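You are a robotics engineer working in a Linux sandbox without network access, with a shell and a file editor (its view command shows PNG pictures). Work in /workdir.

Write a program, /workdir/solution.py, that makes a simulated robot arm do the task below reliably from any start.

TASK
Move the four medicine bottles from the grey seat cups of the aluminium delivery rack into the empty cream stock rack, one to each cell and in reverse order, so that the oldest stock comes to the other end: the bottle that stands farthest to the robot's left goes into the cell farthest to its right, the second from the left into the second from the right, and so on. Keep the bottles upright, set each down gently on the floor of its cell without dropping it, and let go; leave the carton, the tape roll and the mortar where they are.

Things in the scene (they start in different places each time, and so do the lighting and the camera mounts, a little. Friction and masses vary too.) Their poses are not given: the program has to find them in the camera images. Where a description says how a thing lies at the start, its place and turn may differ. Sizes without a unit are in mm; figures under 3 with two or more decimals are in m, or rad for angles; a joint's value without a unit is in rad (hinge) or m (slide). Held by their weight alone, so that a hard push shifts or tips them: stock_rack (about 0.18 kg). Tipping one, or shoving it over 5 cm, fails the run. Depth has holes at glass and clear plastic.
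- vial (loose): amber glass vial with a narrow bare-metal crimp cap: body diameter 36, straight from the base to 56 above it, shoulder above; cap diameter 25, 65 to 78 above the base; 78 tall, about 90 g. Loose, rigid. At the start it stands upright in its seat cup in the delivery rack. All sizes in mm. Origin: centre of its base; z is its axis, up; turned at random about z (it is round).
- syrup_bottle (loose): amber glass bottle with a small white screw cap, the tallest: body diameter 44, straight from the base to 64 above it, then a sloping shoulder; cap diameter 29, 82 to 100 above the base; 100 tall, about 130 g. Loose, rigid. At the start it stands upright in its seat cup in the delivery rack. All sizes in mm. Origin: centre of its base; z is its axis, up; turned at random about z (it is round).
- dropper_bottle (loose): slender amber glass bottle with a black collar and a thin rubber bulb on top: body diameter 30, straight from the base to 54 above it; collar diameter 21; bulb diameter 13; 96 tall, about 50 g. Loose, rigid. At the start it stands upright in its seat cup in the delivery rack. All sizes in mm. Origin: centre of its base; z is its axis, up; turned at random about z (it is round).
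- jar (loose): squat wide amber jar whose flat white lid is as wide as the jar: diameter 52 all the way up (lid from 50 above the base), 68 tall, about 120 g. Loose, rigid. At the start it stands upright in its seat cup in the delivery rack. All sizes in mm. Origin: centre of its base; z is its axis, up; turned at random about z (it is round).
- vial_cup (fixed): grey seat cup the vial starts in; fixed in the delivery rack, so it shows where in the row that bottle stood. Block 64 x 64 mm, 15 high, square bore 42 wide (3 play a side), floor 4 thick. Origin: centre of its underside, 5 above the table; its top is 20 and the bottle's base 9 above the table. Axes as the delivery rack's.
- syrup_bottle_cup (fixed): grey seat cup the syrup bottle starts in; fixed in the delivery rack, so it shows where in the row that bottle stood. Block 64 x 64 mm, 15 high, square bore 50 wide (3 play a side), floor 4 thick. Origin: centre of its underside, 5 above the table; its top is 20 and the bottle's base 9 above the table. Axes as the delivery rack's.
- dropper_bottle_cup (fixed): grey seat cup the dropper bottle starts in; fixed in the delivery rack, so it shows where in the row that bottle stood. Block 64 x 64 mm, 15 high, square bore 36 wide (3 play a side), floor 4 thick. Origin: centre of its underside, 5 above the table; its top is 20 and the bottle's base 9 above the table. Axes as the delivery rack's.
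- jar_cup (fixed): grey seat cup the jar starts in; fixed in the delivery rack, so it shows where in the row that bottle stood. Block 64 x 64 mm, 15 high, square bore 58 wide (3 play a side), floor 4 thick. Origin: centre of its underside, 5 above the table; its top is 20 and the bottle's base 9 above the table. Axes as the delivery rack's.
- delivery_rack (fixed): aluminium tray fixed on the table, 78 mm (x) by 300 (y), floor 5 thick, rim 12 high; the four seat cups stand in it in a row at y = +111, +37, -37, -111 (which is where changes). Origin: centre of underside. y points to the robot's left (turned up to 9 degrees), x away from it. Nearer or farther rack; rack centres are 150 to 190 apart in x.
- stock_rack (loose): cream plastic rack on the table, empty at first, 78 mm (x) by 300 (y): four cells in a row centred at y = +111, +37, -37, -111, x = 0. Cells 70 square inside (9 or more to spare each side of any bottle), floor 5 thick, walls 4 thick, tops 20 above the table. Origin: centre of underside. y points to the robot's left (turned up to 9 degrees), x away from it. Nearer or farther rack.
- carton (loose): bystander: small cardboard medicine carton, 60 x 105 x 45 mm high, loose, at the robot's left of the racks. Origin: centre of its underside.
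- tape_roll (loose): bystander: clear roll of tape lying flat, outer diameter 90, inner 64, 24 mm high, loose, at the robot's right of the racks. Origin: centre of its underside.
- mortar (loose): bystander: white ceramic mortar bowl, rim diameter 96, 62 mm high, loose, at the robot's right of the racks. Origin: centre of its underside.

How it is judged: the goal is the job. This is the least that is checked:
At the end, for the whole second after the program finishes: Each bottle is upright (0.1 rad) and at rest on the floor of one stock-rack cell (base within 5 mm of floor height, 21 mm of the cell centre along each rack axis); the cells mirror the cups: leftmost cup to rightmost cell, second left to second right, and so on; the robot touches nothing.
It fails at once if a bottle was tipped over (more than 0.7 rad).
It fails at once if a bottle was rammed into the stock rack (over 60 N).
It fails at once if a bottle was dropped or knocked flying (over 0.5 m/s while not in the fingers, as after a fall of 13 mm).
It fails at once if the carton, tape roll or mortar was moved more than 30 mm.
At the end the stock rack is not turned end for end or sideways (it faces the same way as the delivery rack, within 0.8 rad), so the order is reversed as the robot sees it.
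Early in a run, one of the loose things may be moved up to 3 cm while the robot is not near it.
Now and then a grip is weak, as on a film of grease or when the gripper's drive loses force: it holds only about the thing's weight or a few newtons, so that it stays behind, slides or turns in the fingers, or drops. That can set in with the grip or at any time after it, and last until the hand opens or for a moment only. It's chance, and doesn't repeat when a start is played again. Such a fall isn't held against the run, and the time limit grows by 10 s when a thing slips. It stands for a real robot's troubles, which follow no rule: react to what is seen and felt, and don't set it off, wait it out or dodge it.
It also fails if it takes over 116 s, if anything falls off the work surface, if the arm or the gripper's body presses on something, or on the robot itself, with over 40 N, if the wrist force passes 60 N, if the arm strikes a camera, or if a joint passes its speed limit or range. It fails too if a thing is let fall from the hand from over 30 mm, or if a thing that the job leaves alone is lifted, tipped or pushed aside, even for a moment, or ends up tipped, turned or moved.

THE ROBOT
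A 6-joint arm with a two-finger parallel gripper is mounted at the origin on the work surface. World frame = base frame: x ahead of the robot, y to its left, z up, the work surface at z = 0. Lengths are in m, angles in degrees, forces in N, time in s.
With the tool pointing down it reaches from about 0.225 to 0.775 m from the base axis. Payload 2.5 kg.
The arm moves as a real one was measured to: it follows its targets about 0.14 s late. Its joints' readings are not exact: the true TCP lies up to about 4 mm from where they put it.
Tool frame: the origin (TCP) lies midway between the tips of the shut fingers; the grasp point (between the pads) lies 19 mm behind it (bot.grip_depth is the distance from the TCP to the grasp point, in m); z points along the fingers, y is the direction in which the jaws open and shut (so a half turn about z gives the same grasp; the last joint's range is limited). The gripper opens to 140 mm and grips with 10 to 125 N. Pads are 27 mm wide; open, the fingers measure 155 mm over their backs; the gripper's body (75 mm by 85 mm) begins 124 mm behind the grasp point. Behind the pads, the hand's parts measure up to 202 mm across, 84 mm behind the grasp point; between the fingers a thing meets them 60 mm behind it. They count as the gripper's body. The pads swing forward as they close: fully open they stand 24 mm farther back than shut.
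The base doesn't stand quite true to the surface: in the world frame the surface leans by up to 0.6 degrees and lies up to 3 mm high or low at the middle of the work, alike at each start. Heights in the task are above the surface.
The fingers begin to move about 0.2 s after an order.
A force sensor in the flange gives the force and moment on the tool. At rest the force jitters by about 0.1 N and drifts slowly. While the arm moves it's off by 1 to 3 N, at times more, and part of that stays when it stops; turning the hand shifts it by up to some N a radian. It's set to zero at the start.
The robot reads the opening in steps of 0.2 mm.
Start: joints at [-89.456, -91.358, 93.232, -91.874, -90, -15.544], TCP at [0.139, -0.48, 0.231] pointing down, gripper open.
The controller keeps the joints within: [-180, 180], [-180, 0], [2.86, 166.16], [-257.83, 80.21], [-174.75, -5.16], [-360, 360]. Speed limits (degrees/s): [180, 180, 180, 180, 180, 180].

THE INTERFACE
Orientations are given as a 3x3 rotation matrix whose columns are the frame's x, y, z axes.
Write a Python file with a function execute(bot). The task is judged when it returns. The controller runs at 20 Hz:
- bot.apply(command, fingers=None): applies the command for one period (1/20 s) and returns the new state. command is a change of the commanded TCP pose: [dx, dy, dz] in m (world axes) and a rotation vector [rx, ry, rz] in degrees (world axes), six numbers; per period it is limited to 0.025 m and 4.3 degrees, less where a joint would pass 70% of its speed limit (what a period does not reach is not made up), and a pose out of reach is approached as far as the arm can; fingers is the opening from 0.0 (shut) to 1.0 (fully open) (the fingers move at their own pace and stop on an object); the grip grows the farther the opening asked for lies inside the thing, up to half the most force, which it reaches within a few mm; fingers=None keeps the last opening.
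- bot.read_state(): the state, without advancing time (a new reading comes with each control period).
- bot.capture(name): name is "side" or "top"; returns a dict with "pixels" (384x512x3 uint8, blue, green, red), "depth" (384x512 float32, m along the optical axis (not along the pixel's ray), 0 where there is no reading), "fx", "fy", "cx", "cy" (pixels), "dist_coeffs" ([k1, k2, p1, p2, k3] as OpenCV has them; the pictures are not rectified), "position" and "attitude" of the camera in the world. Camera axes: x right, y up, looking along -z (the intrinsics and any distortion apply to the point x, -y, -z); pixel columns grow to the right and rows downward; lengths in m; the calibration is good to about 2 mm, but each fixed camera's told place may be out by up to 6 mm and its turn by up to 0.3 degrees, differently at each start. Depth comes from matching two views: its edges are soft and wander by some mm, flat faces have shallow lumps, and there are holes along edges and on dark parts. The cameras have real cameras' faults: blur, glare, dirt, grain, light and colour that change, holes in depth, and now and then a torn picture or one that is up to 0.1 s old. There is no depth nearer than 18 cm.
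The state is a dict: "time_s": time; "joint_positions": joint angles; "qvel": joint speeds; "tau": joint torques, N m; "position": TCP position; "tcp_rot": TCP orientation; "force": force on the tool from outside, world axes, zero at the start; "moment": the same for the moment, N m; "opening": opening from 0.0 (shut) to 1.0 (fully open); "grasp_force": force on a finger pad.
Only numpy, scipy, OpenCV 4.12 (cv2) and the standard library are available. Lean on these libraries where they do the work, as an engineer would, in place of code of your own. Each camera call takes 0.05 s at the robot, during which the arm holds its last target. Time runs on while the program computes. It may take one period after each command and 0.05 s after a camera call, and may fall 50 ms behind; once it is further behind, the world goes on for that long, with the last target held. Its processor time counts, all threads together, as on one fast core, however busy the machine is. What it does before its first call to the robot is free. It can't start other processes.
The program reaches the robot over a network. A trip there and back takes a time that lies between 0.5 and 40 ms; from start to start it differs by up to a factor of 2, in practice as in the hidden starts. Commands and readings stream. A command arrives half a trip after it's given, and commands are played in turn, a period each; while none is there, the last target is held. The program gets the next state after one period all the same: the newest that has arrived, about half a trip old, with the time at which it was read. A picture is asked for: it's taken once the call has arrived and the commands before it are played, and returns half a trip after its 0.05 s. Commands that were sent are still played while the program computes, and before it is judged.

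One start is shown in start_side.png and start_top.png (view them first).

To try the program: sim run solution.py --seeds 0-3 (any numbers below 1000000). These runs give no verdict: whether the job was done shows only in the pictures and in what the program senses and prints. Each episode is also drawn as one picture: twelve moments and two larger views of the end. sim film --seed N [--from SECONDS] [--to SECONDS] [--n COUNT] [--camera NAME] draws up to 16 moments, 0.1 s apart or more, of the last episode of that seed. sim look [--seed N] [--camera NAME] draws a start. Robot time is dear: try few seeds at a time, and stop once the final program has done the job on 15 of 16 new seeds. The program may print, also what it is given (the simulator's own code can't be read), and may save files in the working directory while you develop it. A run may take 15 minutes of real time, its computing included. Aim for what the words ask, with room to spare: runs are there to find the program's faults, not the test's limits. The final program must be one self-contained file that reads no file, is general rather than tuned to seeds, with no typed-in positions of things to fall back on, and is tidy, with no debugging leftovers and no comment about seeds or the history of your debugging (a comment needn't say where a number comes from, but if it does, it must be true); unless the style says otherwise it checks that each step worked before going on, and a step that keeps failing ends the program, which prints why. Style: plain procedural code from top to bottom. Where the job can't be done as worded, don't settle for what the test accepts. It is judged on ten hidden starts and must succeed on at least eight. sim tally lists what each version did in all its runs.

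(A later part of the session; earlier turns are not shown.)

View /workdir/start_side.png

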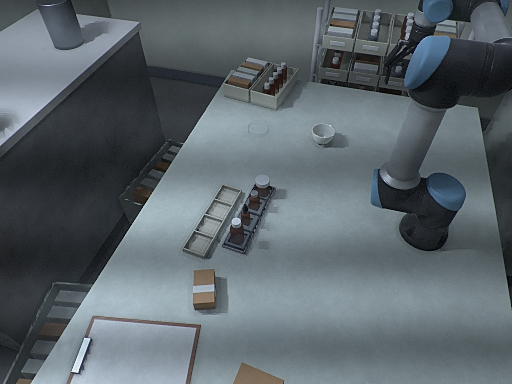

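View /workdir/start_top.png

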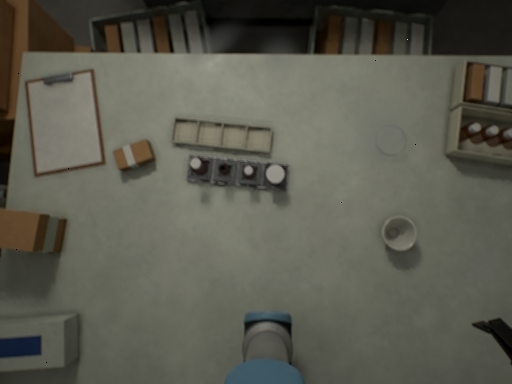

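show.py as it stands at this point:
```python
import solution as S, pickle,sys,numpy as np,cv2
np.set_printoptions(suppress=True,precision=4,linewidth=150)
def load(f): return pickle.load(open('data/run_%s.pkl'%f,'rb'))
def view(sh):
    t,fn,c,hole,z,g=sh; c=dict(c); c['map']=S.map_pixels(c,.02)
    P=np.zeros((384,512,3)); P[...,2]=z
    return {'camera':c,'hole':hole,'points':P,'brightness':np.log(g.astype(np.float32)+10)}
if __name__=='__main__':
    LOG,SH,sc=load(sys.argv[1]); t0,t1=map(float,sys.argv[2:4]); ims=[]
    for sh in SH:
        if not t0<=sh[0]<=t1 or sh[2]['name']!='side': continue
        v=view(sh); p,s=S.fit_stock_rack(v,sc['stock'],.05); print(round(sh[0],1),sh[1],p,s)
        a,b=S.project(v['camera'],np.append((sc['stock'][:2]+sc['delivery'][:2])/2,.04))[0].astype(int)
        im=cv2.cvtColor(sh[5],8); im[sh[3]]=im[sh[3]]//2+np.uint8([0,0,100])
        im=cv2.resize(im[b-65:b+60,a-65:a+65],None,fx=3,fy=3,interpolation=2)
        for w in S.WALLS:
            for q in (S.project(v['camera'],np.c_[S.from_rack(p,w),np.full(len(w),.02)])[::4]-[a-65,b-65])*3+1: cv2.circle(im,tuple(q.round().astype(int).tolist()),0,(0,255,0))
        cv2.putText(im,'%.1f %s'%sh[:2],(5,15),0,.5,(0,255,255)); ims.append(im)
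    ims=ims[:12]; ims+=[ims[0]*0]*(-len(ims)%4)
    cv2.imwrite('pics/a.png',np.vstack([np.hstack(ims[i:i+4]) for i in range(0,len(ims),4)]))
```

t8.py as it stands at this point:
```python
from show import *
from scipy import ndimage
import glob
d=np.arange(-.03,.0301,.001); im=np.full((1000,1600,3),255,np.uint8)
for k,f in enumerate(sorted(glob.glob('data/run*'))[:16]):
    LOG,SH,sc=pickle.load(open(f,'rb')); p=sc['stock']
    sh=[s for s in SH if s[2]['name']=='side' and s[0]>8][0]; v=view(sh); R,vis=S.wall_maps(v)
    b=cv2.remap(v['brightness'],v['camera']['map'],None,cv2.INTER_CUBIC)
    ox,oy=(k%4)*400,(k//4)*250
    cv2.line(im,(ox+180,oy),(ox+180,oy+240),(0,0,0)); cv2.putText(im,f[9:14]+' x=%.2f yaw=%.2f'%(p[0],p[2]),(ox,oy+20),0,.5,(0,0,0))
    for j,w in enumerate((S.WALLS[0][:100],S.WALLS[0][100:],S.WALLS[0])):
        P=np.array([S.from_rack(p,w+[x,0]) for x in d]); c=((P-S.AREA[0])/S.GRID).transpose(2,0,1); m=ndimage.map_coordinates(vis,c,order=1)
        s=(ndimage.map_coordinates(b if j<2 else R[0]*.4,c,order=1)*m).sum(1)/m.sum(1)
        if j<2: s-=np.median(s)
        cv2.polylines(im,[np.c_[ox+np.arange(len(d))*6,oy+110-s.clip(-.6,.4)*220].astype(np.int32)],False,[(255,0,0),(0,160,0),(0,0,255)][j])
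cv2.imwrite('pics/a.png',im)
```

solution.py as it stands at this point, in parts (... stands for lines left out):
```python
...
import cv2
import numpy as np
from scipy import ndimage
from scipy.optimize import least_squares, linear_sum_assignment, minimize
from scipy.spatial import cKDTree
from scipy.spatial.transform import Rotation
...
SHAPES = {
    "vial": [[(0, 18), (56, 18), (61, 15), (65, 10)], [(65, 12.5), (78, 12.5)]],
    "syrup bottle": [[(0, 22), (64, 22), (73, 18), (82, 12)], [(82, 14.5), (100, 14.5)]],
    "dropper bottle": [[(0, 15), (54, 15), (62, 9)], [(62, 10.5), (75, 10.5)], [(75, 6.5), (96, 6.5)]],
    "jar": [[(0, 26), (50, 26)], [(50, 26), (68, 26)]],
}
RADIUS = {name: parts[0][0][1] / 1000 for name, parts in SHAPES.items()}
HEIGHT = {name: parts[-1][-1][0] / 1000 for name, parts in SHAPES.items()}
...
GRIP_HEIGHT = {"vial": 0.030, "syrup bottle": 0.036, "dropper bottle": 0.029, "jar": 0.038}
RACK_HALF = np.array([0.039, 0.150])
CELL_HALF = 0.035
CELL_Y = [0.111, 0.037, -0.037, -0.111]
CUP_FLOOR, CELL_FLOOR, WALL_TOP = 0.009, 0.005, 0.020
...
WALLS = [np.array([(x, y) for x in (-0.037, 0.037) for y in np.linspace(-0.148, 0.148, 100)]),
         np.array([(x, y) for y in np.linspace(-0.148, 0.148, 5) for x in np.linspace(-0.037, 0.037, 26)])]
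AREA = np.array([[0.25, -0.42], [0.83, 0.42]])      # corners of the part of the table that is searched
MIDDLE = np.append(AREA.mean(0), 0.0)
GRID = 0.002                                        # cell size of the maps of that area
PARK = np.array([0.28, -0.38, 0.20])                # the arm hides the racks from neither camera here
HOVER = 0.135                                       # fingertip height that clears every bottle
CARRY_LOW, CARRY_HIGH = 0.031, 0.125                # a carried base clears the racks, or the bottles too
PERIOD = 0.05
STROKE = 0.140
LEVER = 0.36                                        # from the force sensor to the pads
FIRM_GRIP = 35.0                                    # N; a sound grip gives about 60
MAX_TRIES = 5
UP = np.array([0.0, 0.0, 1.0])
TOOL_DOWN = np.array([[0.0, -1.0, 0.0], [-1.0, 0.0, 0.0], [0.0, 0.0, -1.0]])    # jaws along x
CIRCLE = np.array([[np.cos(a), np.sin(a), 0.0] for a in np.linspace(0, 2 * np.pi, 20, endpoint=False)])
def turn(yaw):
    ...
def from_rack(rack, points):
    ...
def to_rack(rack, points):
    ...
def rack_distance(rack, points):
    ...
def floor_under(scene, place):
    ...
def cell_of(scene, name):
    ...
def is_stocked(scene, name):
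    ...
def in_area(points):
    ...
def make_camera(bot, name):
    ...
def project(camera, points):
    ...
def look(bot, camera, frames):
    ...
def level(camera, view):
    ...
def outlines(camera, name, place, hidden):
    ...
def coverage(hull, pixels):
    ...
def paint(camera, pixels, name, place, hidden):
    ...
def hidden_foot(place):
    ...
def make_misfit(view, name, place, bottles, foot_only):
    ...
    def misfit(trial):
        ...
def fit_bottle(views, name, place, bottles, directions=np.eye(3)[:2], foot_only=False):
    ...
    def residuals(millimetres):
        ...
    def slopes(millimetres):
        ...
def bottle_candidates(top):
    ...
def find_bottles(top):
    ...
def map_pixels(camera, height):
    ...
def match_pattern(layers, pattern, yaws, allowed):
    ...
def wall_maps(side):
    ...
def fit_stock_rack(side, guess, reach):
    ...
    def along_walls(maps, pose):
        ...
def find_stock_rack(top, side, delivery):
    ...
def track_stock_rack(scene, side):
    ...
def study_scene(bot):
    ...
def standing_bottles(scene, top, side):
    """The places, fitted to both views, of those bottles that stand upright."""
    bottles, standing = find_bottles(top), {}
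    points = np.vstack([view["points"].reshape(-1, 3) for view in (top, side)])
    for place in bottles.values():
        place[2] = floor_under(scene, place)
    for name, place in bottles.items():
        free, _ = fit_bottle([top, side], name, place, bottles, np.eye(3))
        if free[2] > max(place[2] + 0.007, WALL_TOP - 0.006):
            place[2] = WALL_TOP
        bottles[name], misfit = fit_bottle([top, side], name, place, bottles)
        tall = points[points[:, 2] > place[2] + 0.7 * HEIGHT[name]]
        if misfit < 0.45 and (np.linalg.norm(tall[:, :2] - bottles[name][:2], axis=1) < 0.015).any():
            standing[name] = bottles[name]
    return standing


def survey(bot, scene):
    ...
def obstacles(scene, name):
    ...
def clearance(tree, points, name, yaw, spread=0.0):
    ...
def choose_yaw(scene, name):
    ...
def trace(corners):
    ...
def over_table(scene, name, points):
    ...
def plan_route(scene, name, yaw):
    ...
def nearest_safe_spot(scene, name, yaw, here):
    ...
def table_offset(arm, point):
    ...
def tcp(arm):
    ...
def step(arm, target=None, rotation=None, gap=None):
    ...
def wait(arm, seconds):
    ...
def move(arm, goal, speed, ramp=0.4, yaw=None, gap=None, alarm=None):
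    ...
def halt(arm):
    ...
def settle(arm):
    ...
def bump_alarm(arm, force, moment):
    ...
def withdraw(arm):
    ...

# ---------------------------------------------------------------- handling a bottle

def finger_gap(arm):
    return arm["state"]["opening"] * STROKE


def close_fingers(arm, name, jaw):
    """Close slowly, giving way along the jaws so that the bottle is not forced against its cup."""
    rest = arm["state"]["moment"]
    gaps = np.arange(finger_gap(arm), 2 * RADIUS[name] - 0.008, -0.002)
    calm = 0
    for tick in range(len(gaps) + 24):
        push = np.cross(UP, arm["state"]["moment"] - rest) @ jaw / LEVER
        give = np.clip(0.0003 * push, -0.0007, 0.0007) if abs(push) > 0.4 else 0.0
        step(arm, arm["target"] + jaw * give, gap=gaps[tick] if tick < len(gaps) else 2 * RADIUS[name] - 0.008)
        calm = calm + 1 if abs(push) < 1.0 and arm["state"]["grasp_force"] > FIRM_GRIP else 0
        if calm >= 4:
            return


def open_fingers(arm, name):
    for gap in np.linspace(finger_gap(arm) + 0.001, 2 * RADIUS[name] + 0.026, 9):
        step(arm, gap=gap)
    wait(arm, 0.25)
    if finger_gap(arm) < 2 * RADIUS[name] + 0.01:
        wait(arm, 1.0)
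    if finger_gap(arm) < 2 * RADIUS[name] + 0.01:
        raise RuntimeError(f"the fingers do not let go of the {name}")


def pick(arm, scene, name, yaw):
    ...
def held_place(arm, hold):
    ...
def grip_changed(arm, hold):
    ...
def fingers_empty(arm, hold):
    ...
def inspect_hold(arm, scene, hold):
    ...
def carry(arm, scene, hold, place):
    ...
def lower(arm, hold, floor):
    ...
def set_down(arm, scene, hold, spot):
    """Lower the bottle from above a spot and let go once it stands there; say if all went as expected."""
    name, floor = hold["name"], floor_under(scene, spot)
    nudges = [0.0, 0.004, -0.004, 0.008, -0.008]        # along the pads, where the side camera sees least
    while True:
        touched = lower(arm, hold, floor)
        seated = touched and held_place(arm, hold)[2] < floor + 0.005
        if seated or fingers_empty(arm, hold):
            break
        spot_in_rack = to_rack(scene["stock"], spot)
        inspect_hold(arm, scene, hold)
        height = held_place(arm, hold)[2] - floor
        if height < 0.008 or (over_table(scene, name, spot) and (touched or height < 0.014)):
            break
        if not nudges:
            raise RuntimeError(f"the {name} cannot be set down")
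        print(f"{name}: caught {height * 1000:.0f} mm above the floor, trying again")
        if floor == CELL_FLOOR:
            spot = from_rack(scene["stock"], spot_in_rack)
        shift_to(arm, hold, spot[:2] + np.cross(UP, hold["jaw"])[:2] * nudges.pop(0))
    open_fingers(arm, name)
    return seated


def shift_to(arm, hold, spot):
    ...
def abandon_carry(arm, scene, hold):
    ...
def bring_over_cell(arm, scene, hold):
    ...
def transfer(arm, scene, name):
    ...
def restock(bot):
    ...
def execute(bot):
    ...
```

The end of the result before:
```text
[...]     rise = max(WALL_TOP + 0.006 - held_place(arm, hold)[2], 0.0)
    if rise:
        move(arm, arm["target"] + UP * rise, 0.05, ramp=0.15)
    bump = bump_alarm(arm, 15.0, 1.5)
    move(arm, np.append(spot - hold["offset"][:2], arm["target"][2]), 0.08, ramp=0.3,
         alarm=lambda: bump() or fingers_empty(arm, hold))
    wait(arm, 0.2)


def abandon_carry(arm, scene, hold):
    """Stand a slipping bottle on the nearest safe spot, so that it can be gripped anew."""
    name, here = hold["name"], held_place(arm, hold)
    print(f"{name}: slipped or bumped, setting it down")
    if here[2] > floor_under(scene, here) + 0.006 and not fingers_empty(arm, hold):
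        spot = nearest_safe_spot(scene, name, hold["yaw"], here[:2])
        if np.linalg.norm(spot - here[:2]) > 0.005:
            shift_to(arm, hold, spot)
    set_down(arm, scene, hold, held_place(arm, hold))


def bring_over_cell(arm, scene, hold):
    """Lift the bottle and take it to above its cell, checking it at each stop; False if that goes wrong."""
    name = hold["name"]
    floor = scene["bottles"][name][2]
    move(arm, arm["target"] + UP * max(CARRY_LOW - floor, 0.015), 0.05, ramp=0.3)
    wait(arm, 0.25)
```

```bash
cd /workdir; python3 - <<'E'
exec(open('ed.py').read())
rep('''        if misfit < 0.45 and (np.linalg.norm(tall[:, :2] - bottles[name][:2], axis=1) < 0.015).any():
''','''        top_seen = (np.linalg.norm(tall[:, :2] - bottles[name][:2], axis=1) < 0.015).any()
        if misfit < (0.6 if top_seen else 0.35):
''')
rep('''    """Lower the bottle from above a spot and let go once it stands there; say if all went as expected."""''','''    """Lower the bottle from above a spot and let go once it stands there; say if it was felt to land."""''')
save()
E
awk 'length>120' solution.py; sim run solution.py --seeds 100-103
```

```text
seed 100: ran (68.51 s, 3.82 s of it while the program computed)
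  peaks (forces smoothed over 0.04 s; joint_speed as a share of its limit): {'wrist_N': 7.43, 'joint_speed': 0.47}
  printed:
    Done: all four bottles stand in their cells, in reverse order.
seed 101: ran (77.64 s, 3.82 s of it while the program computed)
  peaks (forces smoothed over 0.04 s; joint_speed as a share of its limit): {'wrist_N': 8.07, 'joint_speed': 0.42}
  printed:
    dropper bottle: poor grip (5 N, 29 mm)
    Done: all four bottles stand in their cells, in reverse order.
seed 102: ran (71.8 s, 4.33 s of it while the program computed)
  peaks (forces smoothed over 0.04 s; joint_speed as a share of its limit): {'wrist_N': 6.87, 'joint_speed': 0.44}
  printed:
    Done: all four bottles stand in their cells, in reverse order.
seed 103: ran (71.47 s, 3.92 s of it while the program computed)
  peaks (forces smoothed over 0.04 s; joint_speed as a share of its limit): {'wrist_N': 13.72, 'joint_speed': 0.35}
  printed:
    Done: all four bottles stand in their cells, in reverse order.
seed 100 drawn, picture: /workdir/pics/film_26_100.png
seed 101 drawn, picture: /workdir/pics/film_26_101.png
seed 102 drawn, picture: /workdir/pics/film_26_102.png
seed 103 drawn, picture: /workdir/pics/film_26_103.png
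4 run
```

```bash
cd /workdir; cat > sheet.py <<'E'
import cv2,sys,glob,numpy as np,os
rows=[]
for s in sys.argv[1:]:
    f=max(glob.glob('pics/film_*_%s.png'%s),key=os.path.getmtime); im=cv2.imread(f)
    z=lambda a,w:cv2.resize(a,(w,360),interpolation=cv2.INTER_CUBIC)
    r=np.hstack([z(im[65:165,90:215],450),z(im[775:1005,130:500],580),z(im[810:1040,760:1030],420)]); cv2.putText(r,s,(5,25),0,.8,(0,255,255),2); rows.append(r)
cv2.imwrite('pics/a.png',np.vstack(rows))
E
python3 sheet.py 100 101 102 103; sim tally | tail -4
```

View /workdir/pics/a.png

```text
version 6, s2.py: 2 runs, on seeds 11-12; peak wrist force 11 N, highest fall 20 mm, largest shift of a thing to be left alone 0 mm
version 7, s1.py: 1 runs, on seeds 10; peak wrist force 9 N, highest fall 5 mm, largest shift of a thing to be left alone 0 mm
version 8, s2.py: 1 runs, on seeds 13; peak wrist force 8 N, highest fall 9 mm, largest shift of a thing to be left alone 0 mm
version 9, solution.py as it stands: 4 runs, on seeds 100-103; peak wrist force 14 N, highest fall 0 mm, largest shift of a thing to be left alone 0 mm
```

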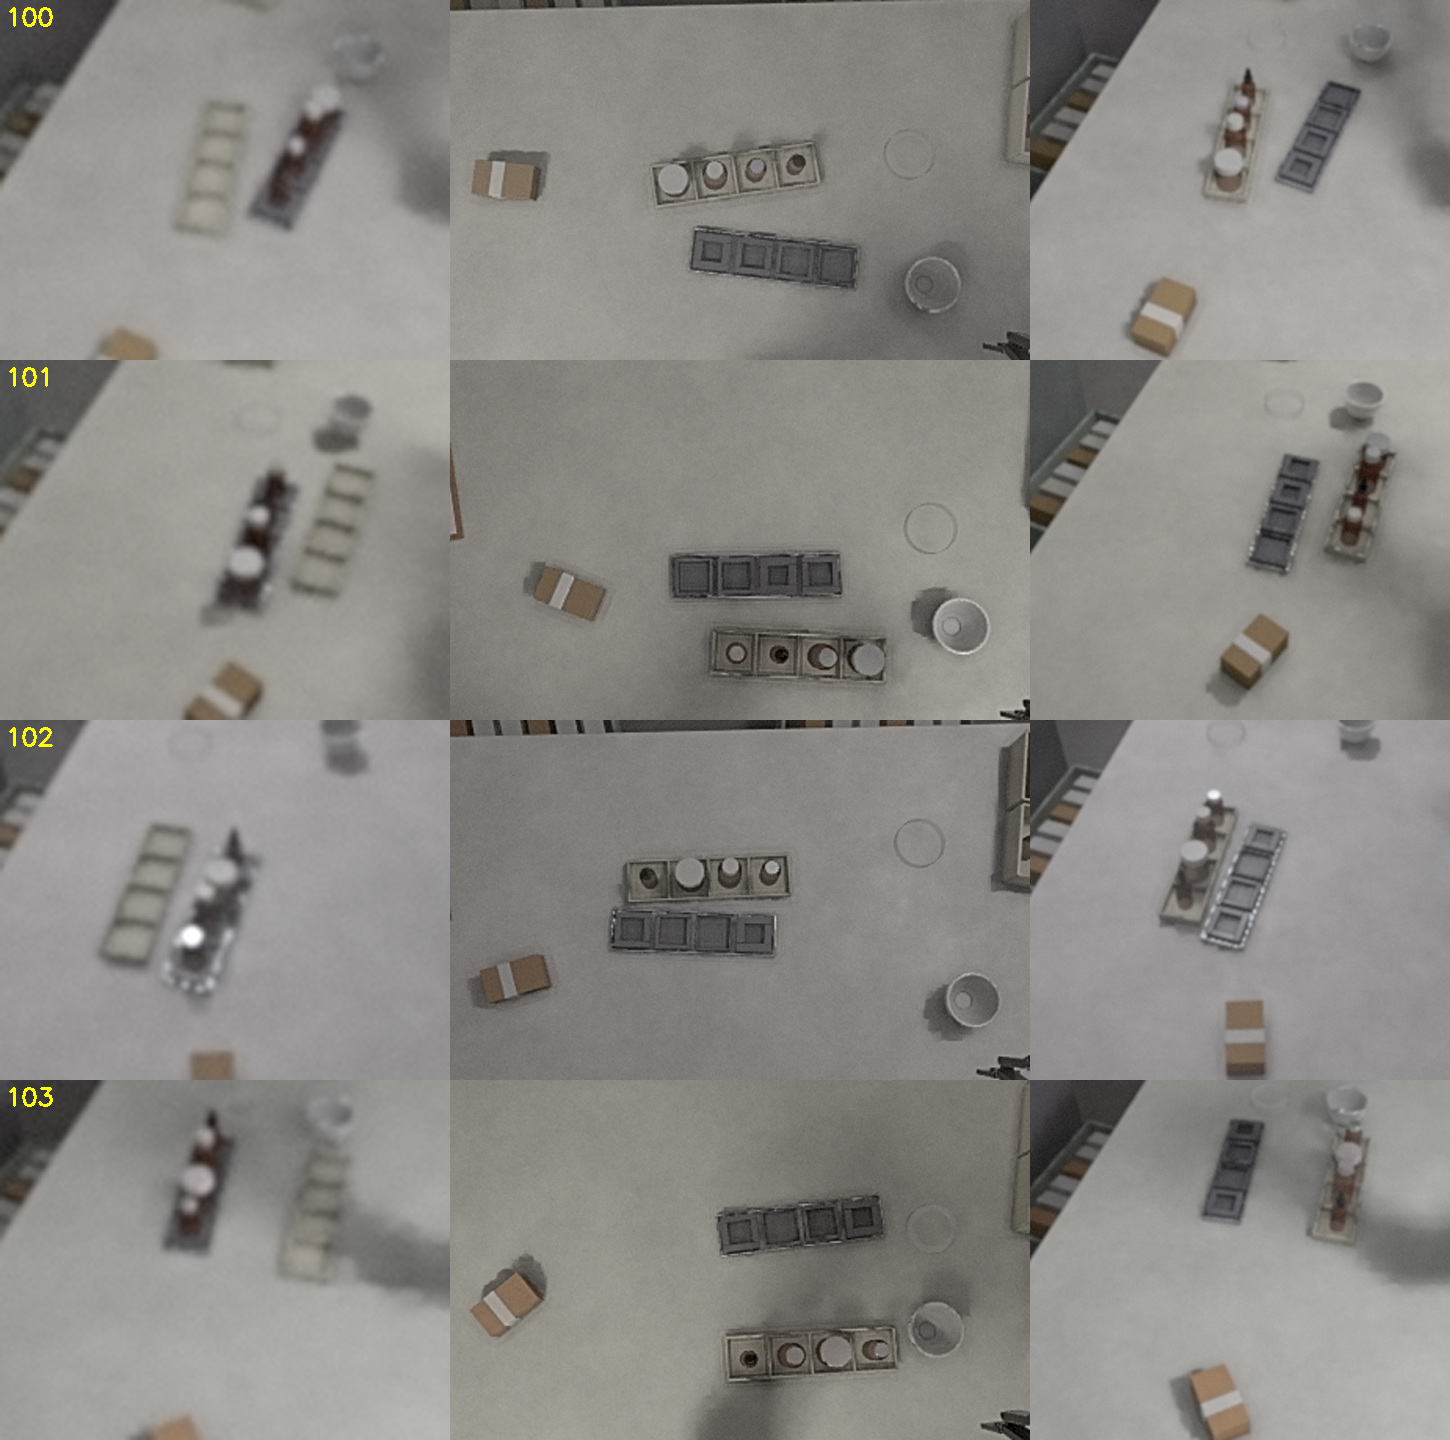

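```bash
cd /workdir; sim run solution.py --seeds 104-109 | grep -v drawn
```

```text
seed 104: ran (70.14 s, 3.78 s of it while the program computed)
  peaks (forces smoothed over 0.04 s; joint_speed as a share of its limit): {'wrist_N': 26.97, 'joint_speed': 0.47}
  printed:
    Done: all four bottles stand in their cells, in reverse order.
seed 105: ran (96.42 s, 5.03 s of it while the program computed)
  peaks (forces smoothed over 0.04 s; joint_speed as a share of its limit): {'wrist_N': 9.42, 'joint_speed': 0.49}
  printed:
    jar: poor grip (4 N, 52 mm)
    dropper bottle: slipped or bumped, setting it down
    Done: all four bottles stand in their cells, in reverse order.
seed 106: ran (66.43 s, 3.58 s of it while the program computed)
  peaks (forces smoothed over 0.04 s; joint_speed as a share of its limit): {'wrist_N': 6.4, 'joint_speed': 0.38}
  printed:
    Done: all four bottles stand in their cells, in reverse order.
seed 107: ran (70.2 s, 4.22 s of it while the program computed)
  peaks (forces smoothed over 0.04 s; joint_speed as a share of its limit): {'wrist_N': 7.96, 'joint_speed': 0.41}
  printed:
    Done: all four bottles stand in their cells, in reverse order.
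seed 108: ran (70.87 s, 3.72 s of it while the program computed)
  peaks (forces smoothed over 0.04 s; joint_speed as a share of its limit): {'wrist_N': 5.97, 'joint_speed': 0.45}
  printed:
    Done: all four bottles stand in their cells, in reverse order.
seed 109: ran (76.0 s, 4.62 s of it while the program computed)
  peaks (forces smoothed over 0.04 s; joint_speed as a share of its limit): {'wrist_N': 15.58, 'joint_speed': 0.39}
  printed:
    Done: all four bottles stand in their cells, in reverse order.
6 run
```

```bash
cd /workdir; python3 sheet.py 104 105 106 107; cp pics/a.png pics/b.png;  python3 sheet.py 108 109; rm data/run_*; cat solution.py hooks.py > dev.py; sim run dev.py --seeds 104; python3 - <<'E'
from show import *
import glob
LOG,SH,sc=pickle.load(open(glob.glob('data/run*')[0],'rb'))
F=np.array([np.linalg.norm(l[4]) for l in LOG]); i=F.argmax()
for l in LOG[i-12:i+14]: print(l[0],round(l[1],2),(l[2]*1e3).round(1),(l[3]*1e3).round(1),l[4].round(1),l[5].round(2),round(l[6],1),round(l[7],1))
print([(LOG[j][0],round(LOG[j][1],1),F[j].round()) for j in np.where(F>8)[0]])
E
```

View /workdir/pics/b.png

View /workdir/pics/a.png

```text
seed 104: ran (70.23 s, 3.98 s of it while the program computed)
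  peaks (forces smoothed over 0.04 s; joint_speed as a share of its limit): {'wrist_N': 26.39, 'joint_speed': 0.47}
  printed:
    0.0-17.4 syrup bottle aim [ 6.7 -0.8] rack(29mm,True) p[-0.6  2.   0. ] i[-6.7  0.8  1.5] rack(25mm,True) i[-0.2  0.   0.3] rack(0mm,False) i[-0.1  0.  -1.2] touch=True h=0.5 F=5
    19.5-33.9 vial aim [ 6.9 -0.8] p[-0.3  0.8  0. ] i[-0.2  0.   0.5] i[-0.6  0.1  0.2] i[-0.3  0.  -1.1] touch=True h=0.6 F=3
    36.1-48.3 dropper bottle aim [ 6.5 -0.8] p[-0.   1.3  0. ] i[ 0.4 -0.  -0.4] i[-1.3  0.2 -0.6] touch=True h=0.9 F=5
    50.6-65.4 jar aim [ 7.8 -0.9] p[-0.4  3.2  0. ] i[-1.2  0.1  0.3] i[-0.5  0.1  1.7] rack(3mm,False) i[-1.   0.1  1.4] touch=True h=1.4 F=4
    Done: all four bottles stand in their cells, in reverse order.
    end [('jar', [-0.0, -1.1]), ('syr', [0.0, -0.0]), ('via', [-0.1, -0.5]), ('dro', [-1.7, -1.1])] [601. -11. -27.] [ 484.   14. -121.]
    data/run_48358.pkl
seed 104 drawn, picture: /workdir/pics/film_33_104.png
1 run
close_fingers 6.76 [497.1 123.8  45. ] [497.2 123.8  45. ] [0.1 0.6 0.7] [ 0.05 -0.05  0.  ] 60.2 0.0
close_fingers 6.81 [497.1 123.8  45. ] [497.2 123.8  45.1] [-0.1 -0.1  0.5] [ 0.01 -0.   -0.  ] 58.2 0.0
close_fingers 6.86 [497.1 123.8  45. ] [497.2 123.8  45. ] [-0.3  0.2  0.3] [ 0.03 -0.06 -0.01] 56.1 0.0
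close_fingers 6.91 [497.1 123.8  45. ] [497.2 123.8  45. ] [-0.3  0.2  0.6] [ 0.02 -0.01  0.  ] 54.2 0.0
close_fingers 6.96 [497.1 123.8  45. ] [497.4 123.7  45.2] [ 1.6 -0.3  1.5] [-0.04 -0.64  0.01] 52.2 0.9
close_fingers 7.01 [497.6 123.7  45. ] [497.9 123.7  45.5] [ 3.4 -0.2  2.9] [-0.04 -1.39  0.02] 50.3 1.9
close_fingers 7.06 [498.3 123.6  45. ] [498.5 123.6  45.8] [ 4.9 -0.8  4.3] [-0.1  -2.06  0.03] 48.2 2.9
close_fingers 7.11 [499.  123.5  45. ] [499.2 123.5  46.1] [ 6.7 -0.6  5.6] [-0.14 -2.57  0.04] 46.4 3.6
close_fingers 7.16 [499.7 123.5  45. ] [500.  123.4  46.3] [ 8.  -1.3  5.7] [-0.19 -3.    0.04] 44.3 4.2
close_fingers 7.21 [500.4 123.4  45. ] [500.6 123.4  46.3] [ 5.1 -1.5 10.6] [-0.15 -1.88  0.02] 42.8 21.7
close_fingers 7.26 [501.1 123.3  45. ] [500.9 123.4  46.4] [-1.1 -0.9 19.7] [-0.06  0.51  0.01] 41.9 45.8
close_fingers 7.31 [500.7 123.3  45. ] [501.1 123.4  46.5] [-6.6 -0.8 25.8] [0.01 2.49 0.01] 41.1 60.1
close_fingers 7.36 [500.  123.4  45. ] [501.3 123.4  46.5] [-6.5 -0.5 26.1] [0.06 2.74 0.01] 41.1 60.2
close_fingers 7.41 [499.3 123.5  45. ] [501.3 123.4  46.5] [-5.7 -0.9 25. ] [0.02 2.41 0.02] 41.1 60.2
close_fingers 7.46 [498.6 123.6  45. ] [501.2 123.4  46.5] [-2.9 -0.5 21.7] [-0.04  1.24  0.01] 41.1 59.9
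close_fingers 7.51 [497.9 123.7  45. ] [501.  123.5  46.5] [ 1.2 -0.8 18. ] [-0.07 -0.23  0.02] 41.1 60.2
close_fingers 7.56 [498.1 123.6  45. ] [500.7 123.5  46.6] [ 3.8 -0.8 15.1] [-0.1  -1.34  0.02] 41.1 60.5
close_fingers 7.61 [498.8 123.6  45. ] [500.5 123.5  46.6] [ 6.6 -0.9 12.7] [-0.14 -2.31  0.02] 41.1 60.6
close_fingers 7.66 [499.5 123.5  45. ] [500.5 123.5  46.6] [ 5.9 -1.2 12.5] [-0.1  -2.18  0.01] 41.1 60.7
close_fingers 7.71 [500.2 123.4  45. ] [500.6 123.5  46.6] [ 3.9 -0.8 15.8] [-0.04 -1.15  0.01] 41.1 61.0
close_fingers 7.76 [500.9 123.3  45. ] [500.8 123.4  46.5] [-0.1 -0.9 19.5] [-0.    0.31  0.01] 41.1 61.4
close_fingers 7.81 [500.6 123.3  45. ] [501.  123.4  46.5] [-4.4 -0.2 24.2] [0.04 1.98 0.01] 41.1 61.9
close_fingers 7.86 [499.9 123.4  45. ] [501.2 123.4  46.5] [-6.2 -0.3 25.7] [0.06 2.65 0.01] 41.1 62.0
close_fingers 7.91 [499.2 123.5  45. ] [501.2 123.4  46.5] [-5.5 -0.8 25.3] [0.03 2.43 0.01] 41.1 62.0
close_fingers 7.96 [498.5 123.6  45. ] [501.1 123.4  46.5] [-2.7 -0.4 22.1] [-0.02  1.3   0.01] 41.1 61.6
close_fingers 8.01 [497.9 123.7  45. ] [500.9 123.5  46.5] [ 1.1 -0.8 18.2] [-0.06 -0.17  0.01] 41.1 61.3
[('close_fingers', 7.1, np.float64(9.0)), ('close_fingers', 7.2, np.float64(10.0)), ('close_fingers', 7.2, np.float64(12.0)), ('close_fingers', 7.3, np.float64(20.0)), ('close_fingers', 7.3, np.float64(27.0)), ('close_fingers', 7.4, np.float64(27.0)), ('close_fingers', 7.4, np.float64(26.0)), ('close_fingers', 7.5, np.float64(22.0)), ('close_fingers', 7.5, np.float64(18.0)), ('close_fingers', 7.6, np.float64(16.0)), ('close_fingers', 7.6, np.float64(14.0)), ('close_fingers', 7.7, np.float64(14.0)), ('close_fingers', 7.7, np.float64(16.0)), ('close_fingers', 7.8, np.float64(19.0)), ('close_fingers', 7.8, np.float64(25.0)), ('close_fingers', 7.9, np.float64(26.0)), ('close_fingers', 7.9, np.float64(26.0)), ('close_fingers', 8.0, np.float64(22.0)), ('close_fingers', 8.0, np.float64(18.0)), ('close_fingers', 8.1, np.float64(15.0)), ('close_fingers',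 8.1, np.float64(14.0)), ('close_fingers', 8.2, np.float64(14.0)), ('close_fingers', 8.2, np.float64(16.0)), ('close_fingers', 8.3, np.float64(19.0)), ('close_fingers', 8.3, np.float64(24.0)), ('close_fingers', 8.4, np.float64(27.0)), ('bring_over_cell', 8.4, np.float64(26.0)), ('bring_over_cell', 8.5, np.float64(24.0)), ('bring_over_cell', 8.5, np.float64(18.0)), ('close_fingers', 56.0, np.float64(9.0)), ('close_fingers', 56.1, np.float64(9.0)), ('close_fingers', 56.4, np.float64(9.0)), ('close_fingers', 56.5, np.float64(8.0)), ('close_fingers', 56.5, np.float64(8.0)), ('close_fingers', 56.8, np.float64(9.0)), ('bring_over_cell', 56.9, np.float64(8.0))]
```

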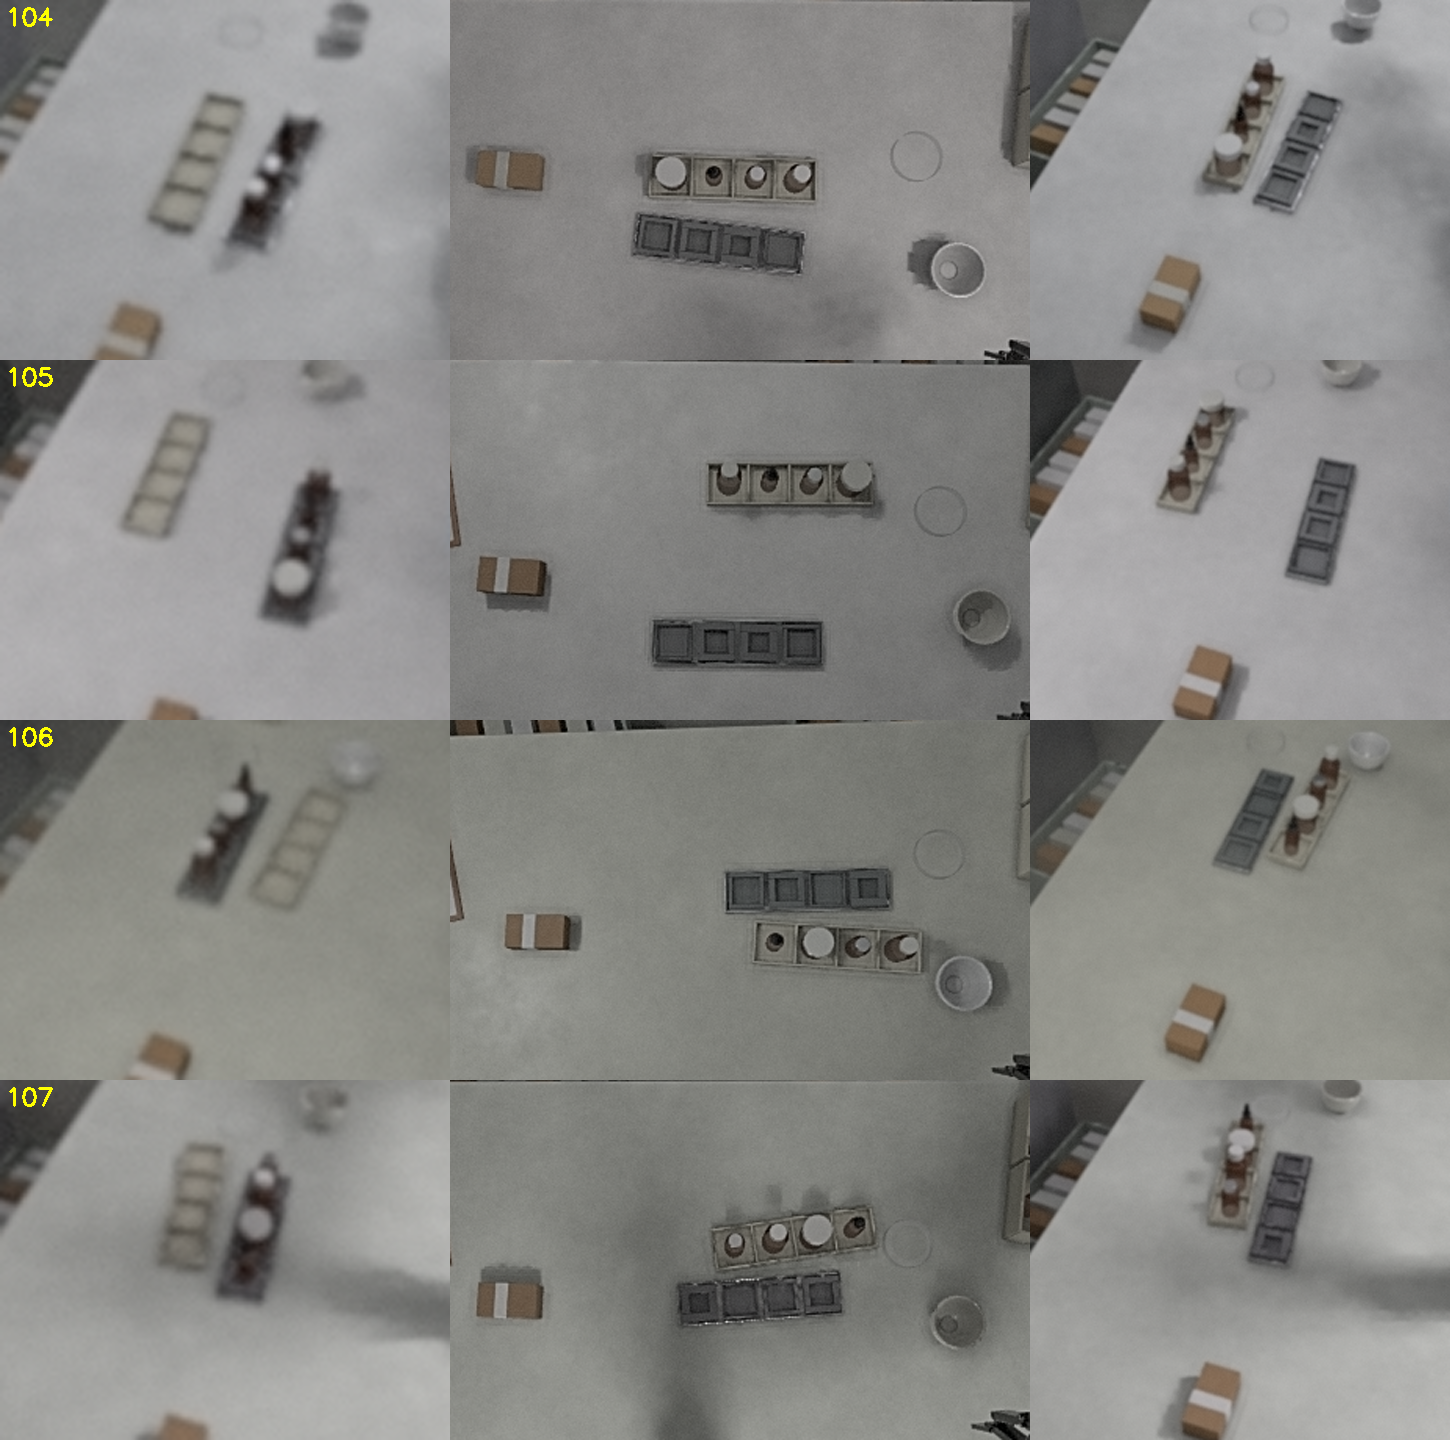

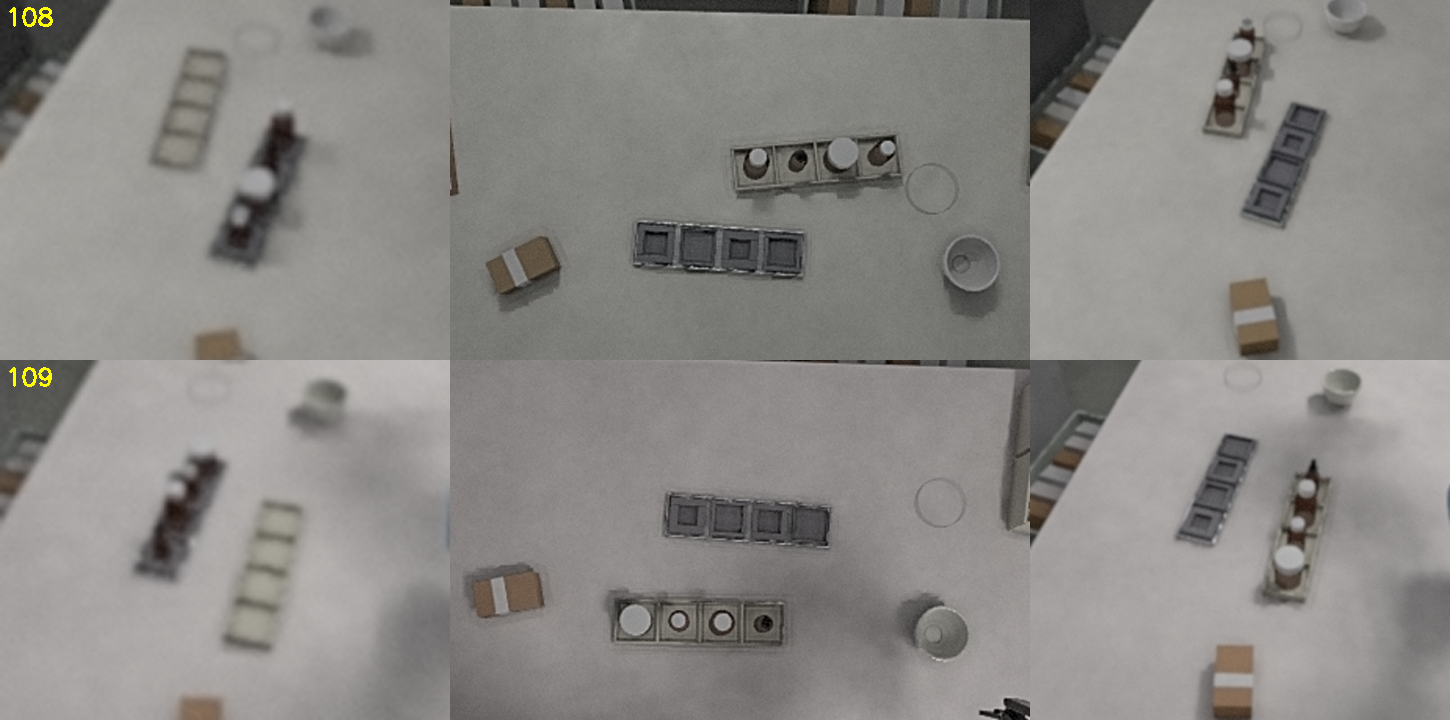

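```bash
cd /workdir; python3 - <<'E'
exec(open('ed.py').read())
between("def close_fingers","def open_fingers",'''def close_fingers(arm, name, jaw):
    """Close slowly, giving way along the jaws and upwards so that the bottle is not forced against its cup."""
    rest = arm["state"]
    shut = 2 * RADIUS[name] - 0.008
    gaps = np.r_[np.arange(finger_gap(arm), shut, -0.002), np.full(24, shut)]
    calm = 0
    for gap in gaps:
        state = arm["state"]
        push = np.cross(UP, state["moment"] - rest["moment"]) @ jaw / LEVER
        press = state["force"][2] - rest["force"][2]
        softness = 0.0003 if state["grasp_force"] < 10 else 0.0001      # a gripped bottle is a stiffer contact
        aside = np.clip(softness * push, -0.001, 0.001) if abs(push) > 0.4 else 0.0
        upward = np.clip(0.00004 * (press - 2.0), 0.0, 0.0004)
        step(arm, arm["target"] + jaw * aside + UP * upward, gap=gap)
        calm = calm + 1 if abs(push) < 1.5 and state["grasp_force"] > FIRM_GRIP else 0
        if calm >= 4:
            return


''')
save()
E
rm data/run_*; cat solution.py hooks.py > dev.py; sim run dev.py --seeds 104; python3 - <<'E'
from show import *
import glob
LOG,SH,sc=pickle.load(open(glob.glob('data/run*')[0],'rb'))
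F=np.array([np.linalg.norm(l[4]) for l in LOG]); i=F.argmax()
for l in LOG[i-8:i+14]: print(l[0],round(l[1],2),(l[2]*1e3).round(1),(l[3]*1e3).round(1),l[4].round(1),l[5].round(2),round(l[6],1),round(l[7],1))
E
```

```text
seed 104: ran (77.36 s, 4.61 s of it while the program computed)
  peaks (forces smoothed over 0.04 s; joint_speed as a share of its limit): {'wrist_N': 18.86, 'joint_speed': 0.47}
  printed:
    0.0-17.2 syrup bottle aim [ 6.9 -0.8] rack(29mm,True) p[-0.5  1.8  0. ] i[-6.9  0.8  1.7] rack(25mm,True) i[-1.4  0.2  2.9] rack(0mm,False) i[ 0.4 -0.1  0.6] touch=True h=-0.1 F=4
    19.3-32.9 vial aim [ 6.9 -0.8] p[-0.3  0.8  0. ] i[ 0.1 -0.   0.3] i[-1.1  0.1  0.5] i[-0.2  0.  -1.1] touch=True h=0.5 F=5
    35.0-47.2 dropper bottle aim [ 7.1 -0.9] p[0.1 1.2 0. ] i[-0.2  0.  -0.2] i[-0.8  0.1  0.5] touch=True h=0.9 F=6
    jar: poor grip (5 N, 52 mm)
    49.5-56.4 jar aim [ 7.1 -0.9] p[-0.2  3.4  0. ]
    58.3-72.4 jar aim [ 7.2 -0.9] p[0.2 3.5 0. ] i[-0.1  0.   0.4] i[-1.2  0.2  2.6] rack(3mm,False) i[-0.1  0.   1.7] touch=True h=1.1 F=3
    Done: all four bottles stand in their cells, in reverse order.
    end [('jar', [0.2, -1.1]), ('syr', [1.3, -0.5]), ('dro', [-0.9, -1.1]), ('via', [0.3, -0.7])] [601. -11. -26.] [ 484.   14. -121.]
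    data/run_48358.pkl
seed 104 drawn, picture: /workdir/pics/film_34_104.png
1 run
close_fingers 6.83 [497. 124.  45.] [497.1 124.   45. ] [-0.3 -0.   0.7] [ 0.02 -0.04  0.  ] 56.1 0.0
close_fingers 6.88 [497. 124.  45.] [497.1 124.   45.1] [-0.4  0.   0.4] [ 0.02 -0.01 -0.  ] 54.2 0.0
close_fingers 6.93 [497. 124.  45.] [497.4 124.   45.2] [ 1.7 -0.   1.6] [-0.02 -0.71  0.01] 52.2 1.0
close_fingers 6.98 [497.6 123.9  45. ] [497.9 123.9  45.5] [ 3.8 -0.4  3.3] [-0.05 -1.49  0.03] 50.3 2.0
close_fingers 7.03 [498.6 123.8  45.1] [498.5 123.8  45.9] [ 5.2 -0.8  4.8] [-0.1  -2.14  0.03] 48.2 3.0
close_fingers 7.08 [499.6 123.7  45.2] [499.2 123.7  46.1] [ 6.4 -0.6  5.7] [-0.14 -2.55  0.03] 46.4 3.6
close_fingers 7.13 [500.6 123.6  45.4] [500.1 123.6  46.3] [ 7.2 -1.2  5.6] [-0.16 -2.76  0.03] 44.3 3.9
close_fingers 7.18 [501.6 123.4  45.6] [500.7 123.6  46.4] [ 2.8 -0.6 10. ] [-0.07 -1.17  0.03] 42.8 21.6
close_fingers 7.23 [501.9 123.4  45.9] [501.1 123.6  46.5] [-3.1 -0.4 17.7] [0.04 1.43 0.01] 41.9 45.7
close_fingers 7.28 [501.5 123.5  46.3] [501.5 123.6  46.6] [-5.1 -0.3 16.9] [0.12 1.88 0.01] 41.1 60.3
close_fingers 7.33 [501.  123.5  46.7] [501.7 123.5  46.7] [-3.7  0.1 12.4] [ 0.15  1.37 -0.  ] 41.1 60.6
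close_fingers 7.38 [500.6 123.6  47.1] [501.7 123.5  46.8] [-1.3 -0.6  5.9] [0.11 0.37 0.02] 41.1 61.1
close_fingers 7.43 [500.5 123.6  47.3] [501.4 123.5  46.9] [ 0.2 -0.6  0.3] [ 0.01 -0.19  0.  ] 41.0 61.4
close_fingers 7.48 [500.5 123.6  47.3] [501.  123.6  46.9] [ 1.6 -0.7 -2.4] [-0.03 -0.81  0.02] 41.0 61.6
close_fingers 7.53 [500.7 123.5  47.3] [500.9 123.5  47.1] [ 2.2 -0.5 -2. ] [-0.07 -1.    0.02] 41.0 61.7
close_fingers 7.58 [501.  123.5  47.3] [500.9 123.5  47.2] [ 2.2 -0.5 -2.3] [-0.07 -0.98  0.02] 41.0 61.7
close_fingers 7.63 [501.3 123.5  47.3] [501.  123.5  47.3] [ 1.6 -0.7 -2.4] [-0.05 -0.85  0.01] 41.0 61.7
close_fingers 7.68 [501.5 123.5  47.3] [501.1 123.5  47.3] [ 0.8 -0.7 -1.9] [-0.03 -0.55  0.01] 41.0 61.7
close_fingers 7.73 [501.7 123.4  47.3] [501.2 123.4  47.2] [ 0.2 -0.7 -1.4] [-0.01 -0.21  0.02] 41.0 61.8
close_fingers 7.78 [501.7 123.4  47.3] [501.3 123.4  47.2] [-0.4 -0.5 -2.1] [ 0.   -0.04  0.01] 41.0 61.8
close_fingers 7.83 [501.7 123.4  47.3] [501.4 123.4  47.2] [-0.6 -0.6 -1.9] [-0.01 -0.02  0.01] 41.0 61.8
close_fingers 7.88 [501.7 123.4  47.3] [501.5 123.4  47.2] [-0.4 -0.5 -1.7] [ 0.   -0.02  0.01] 41.0 61.8
```

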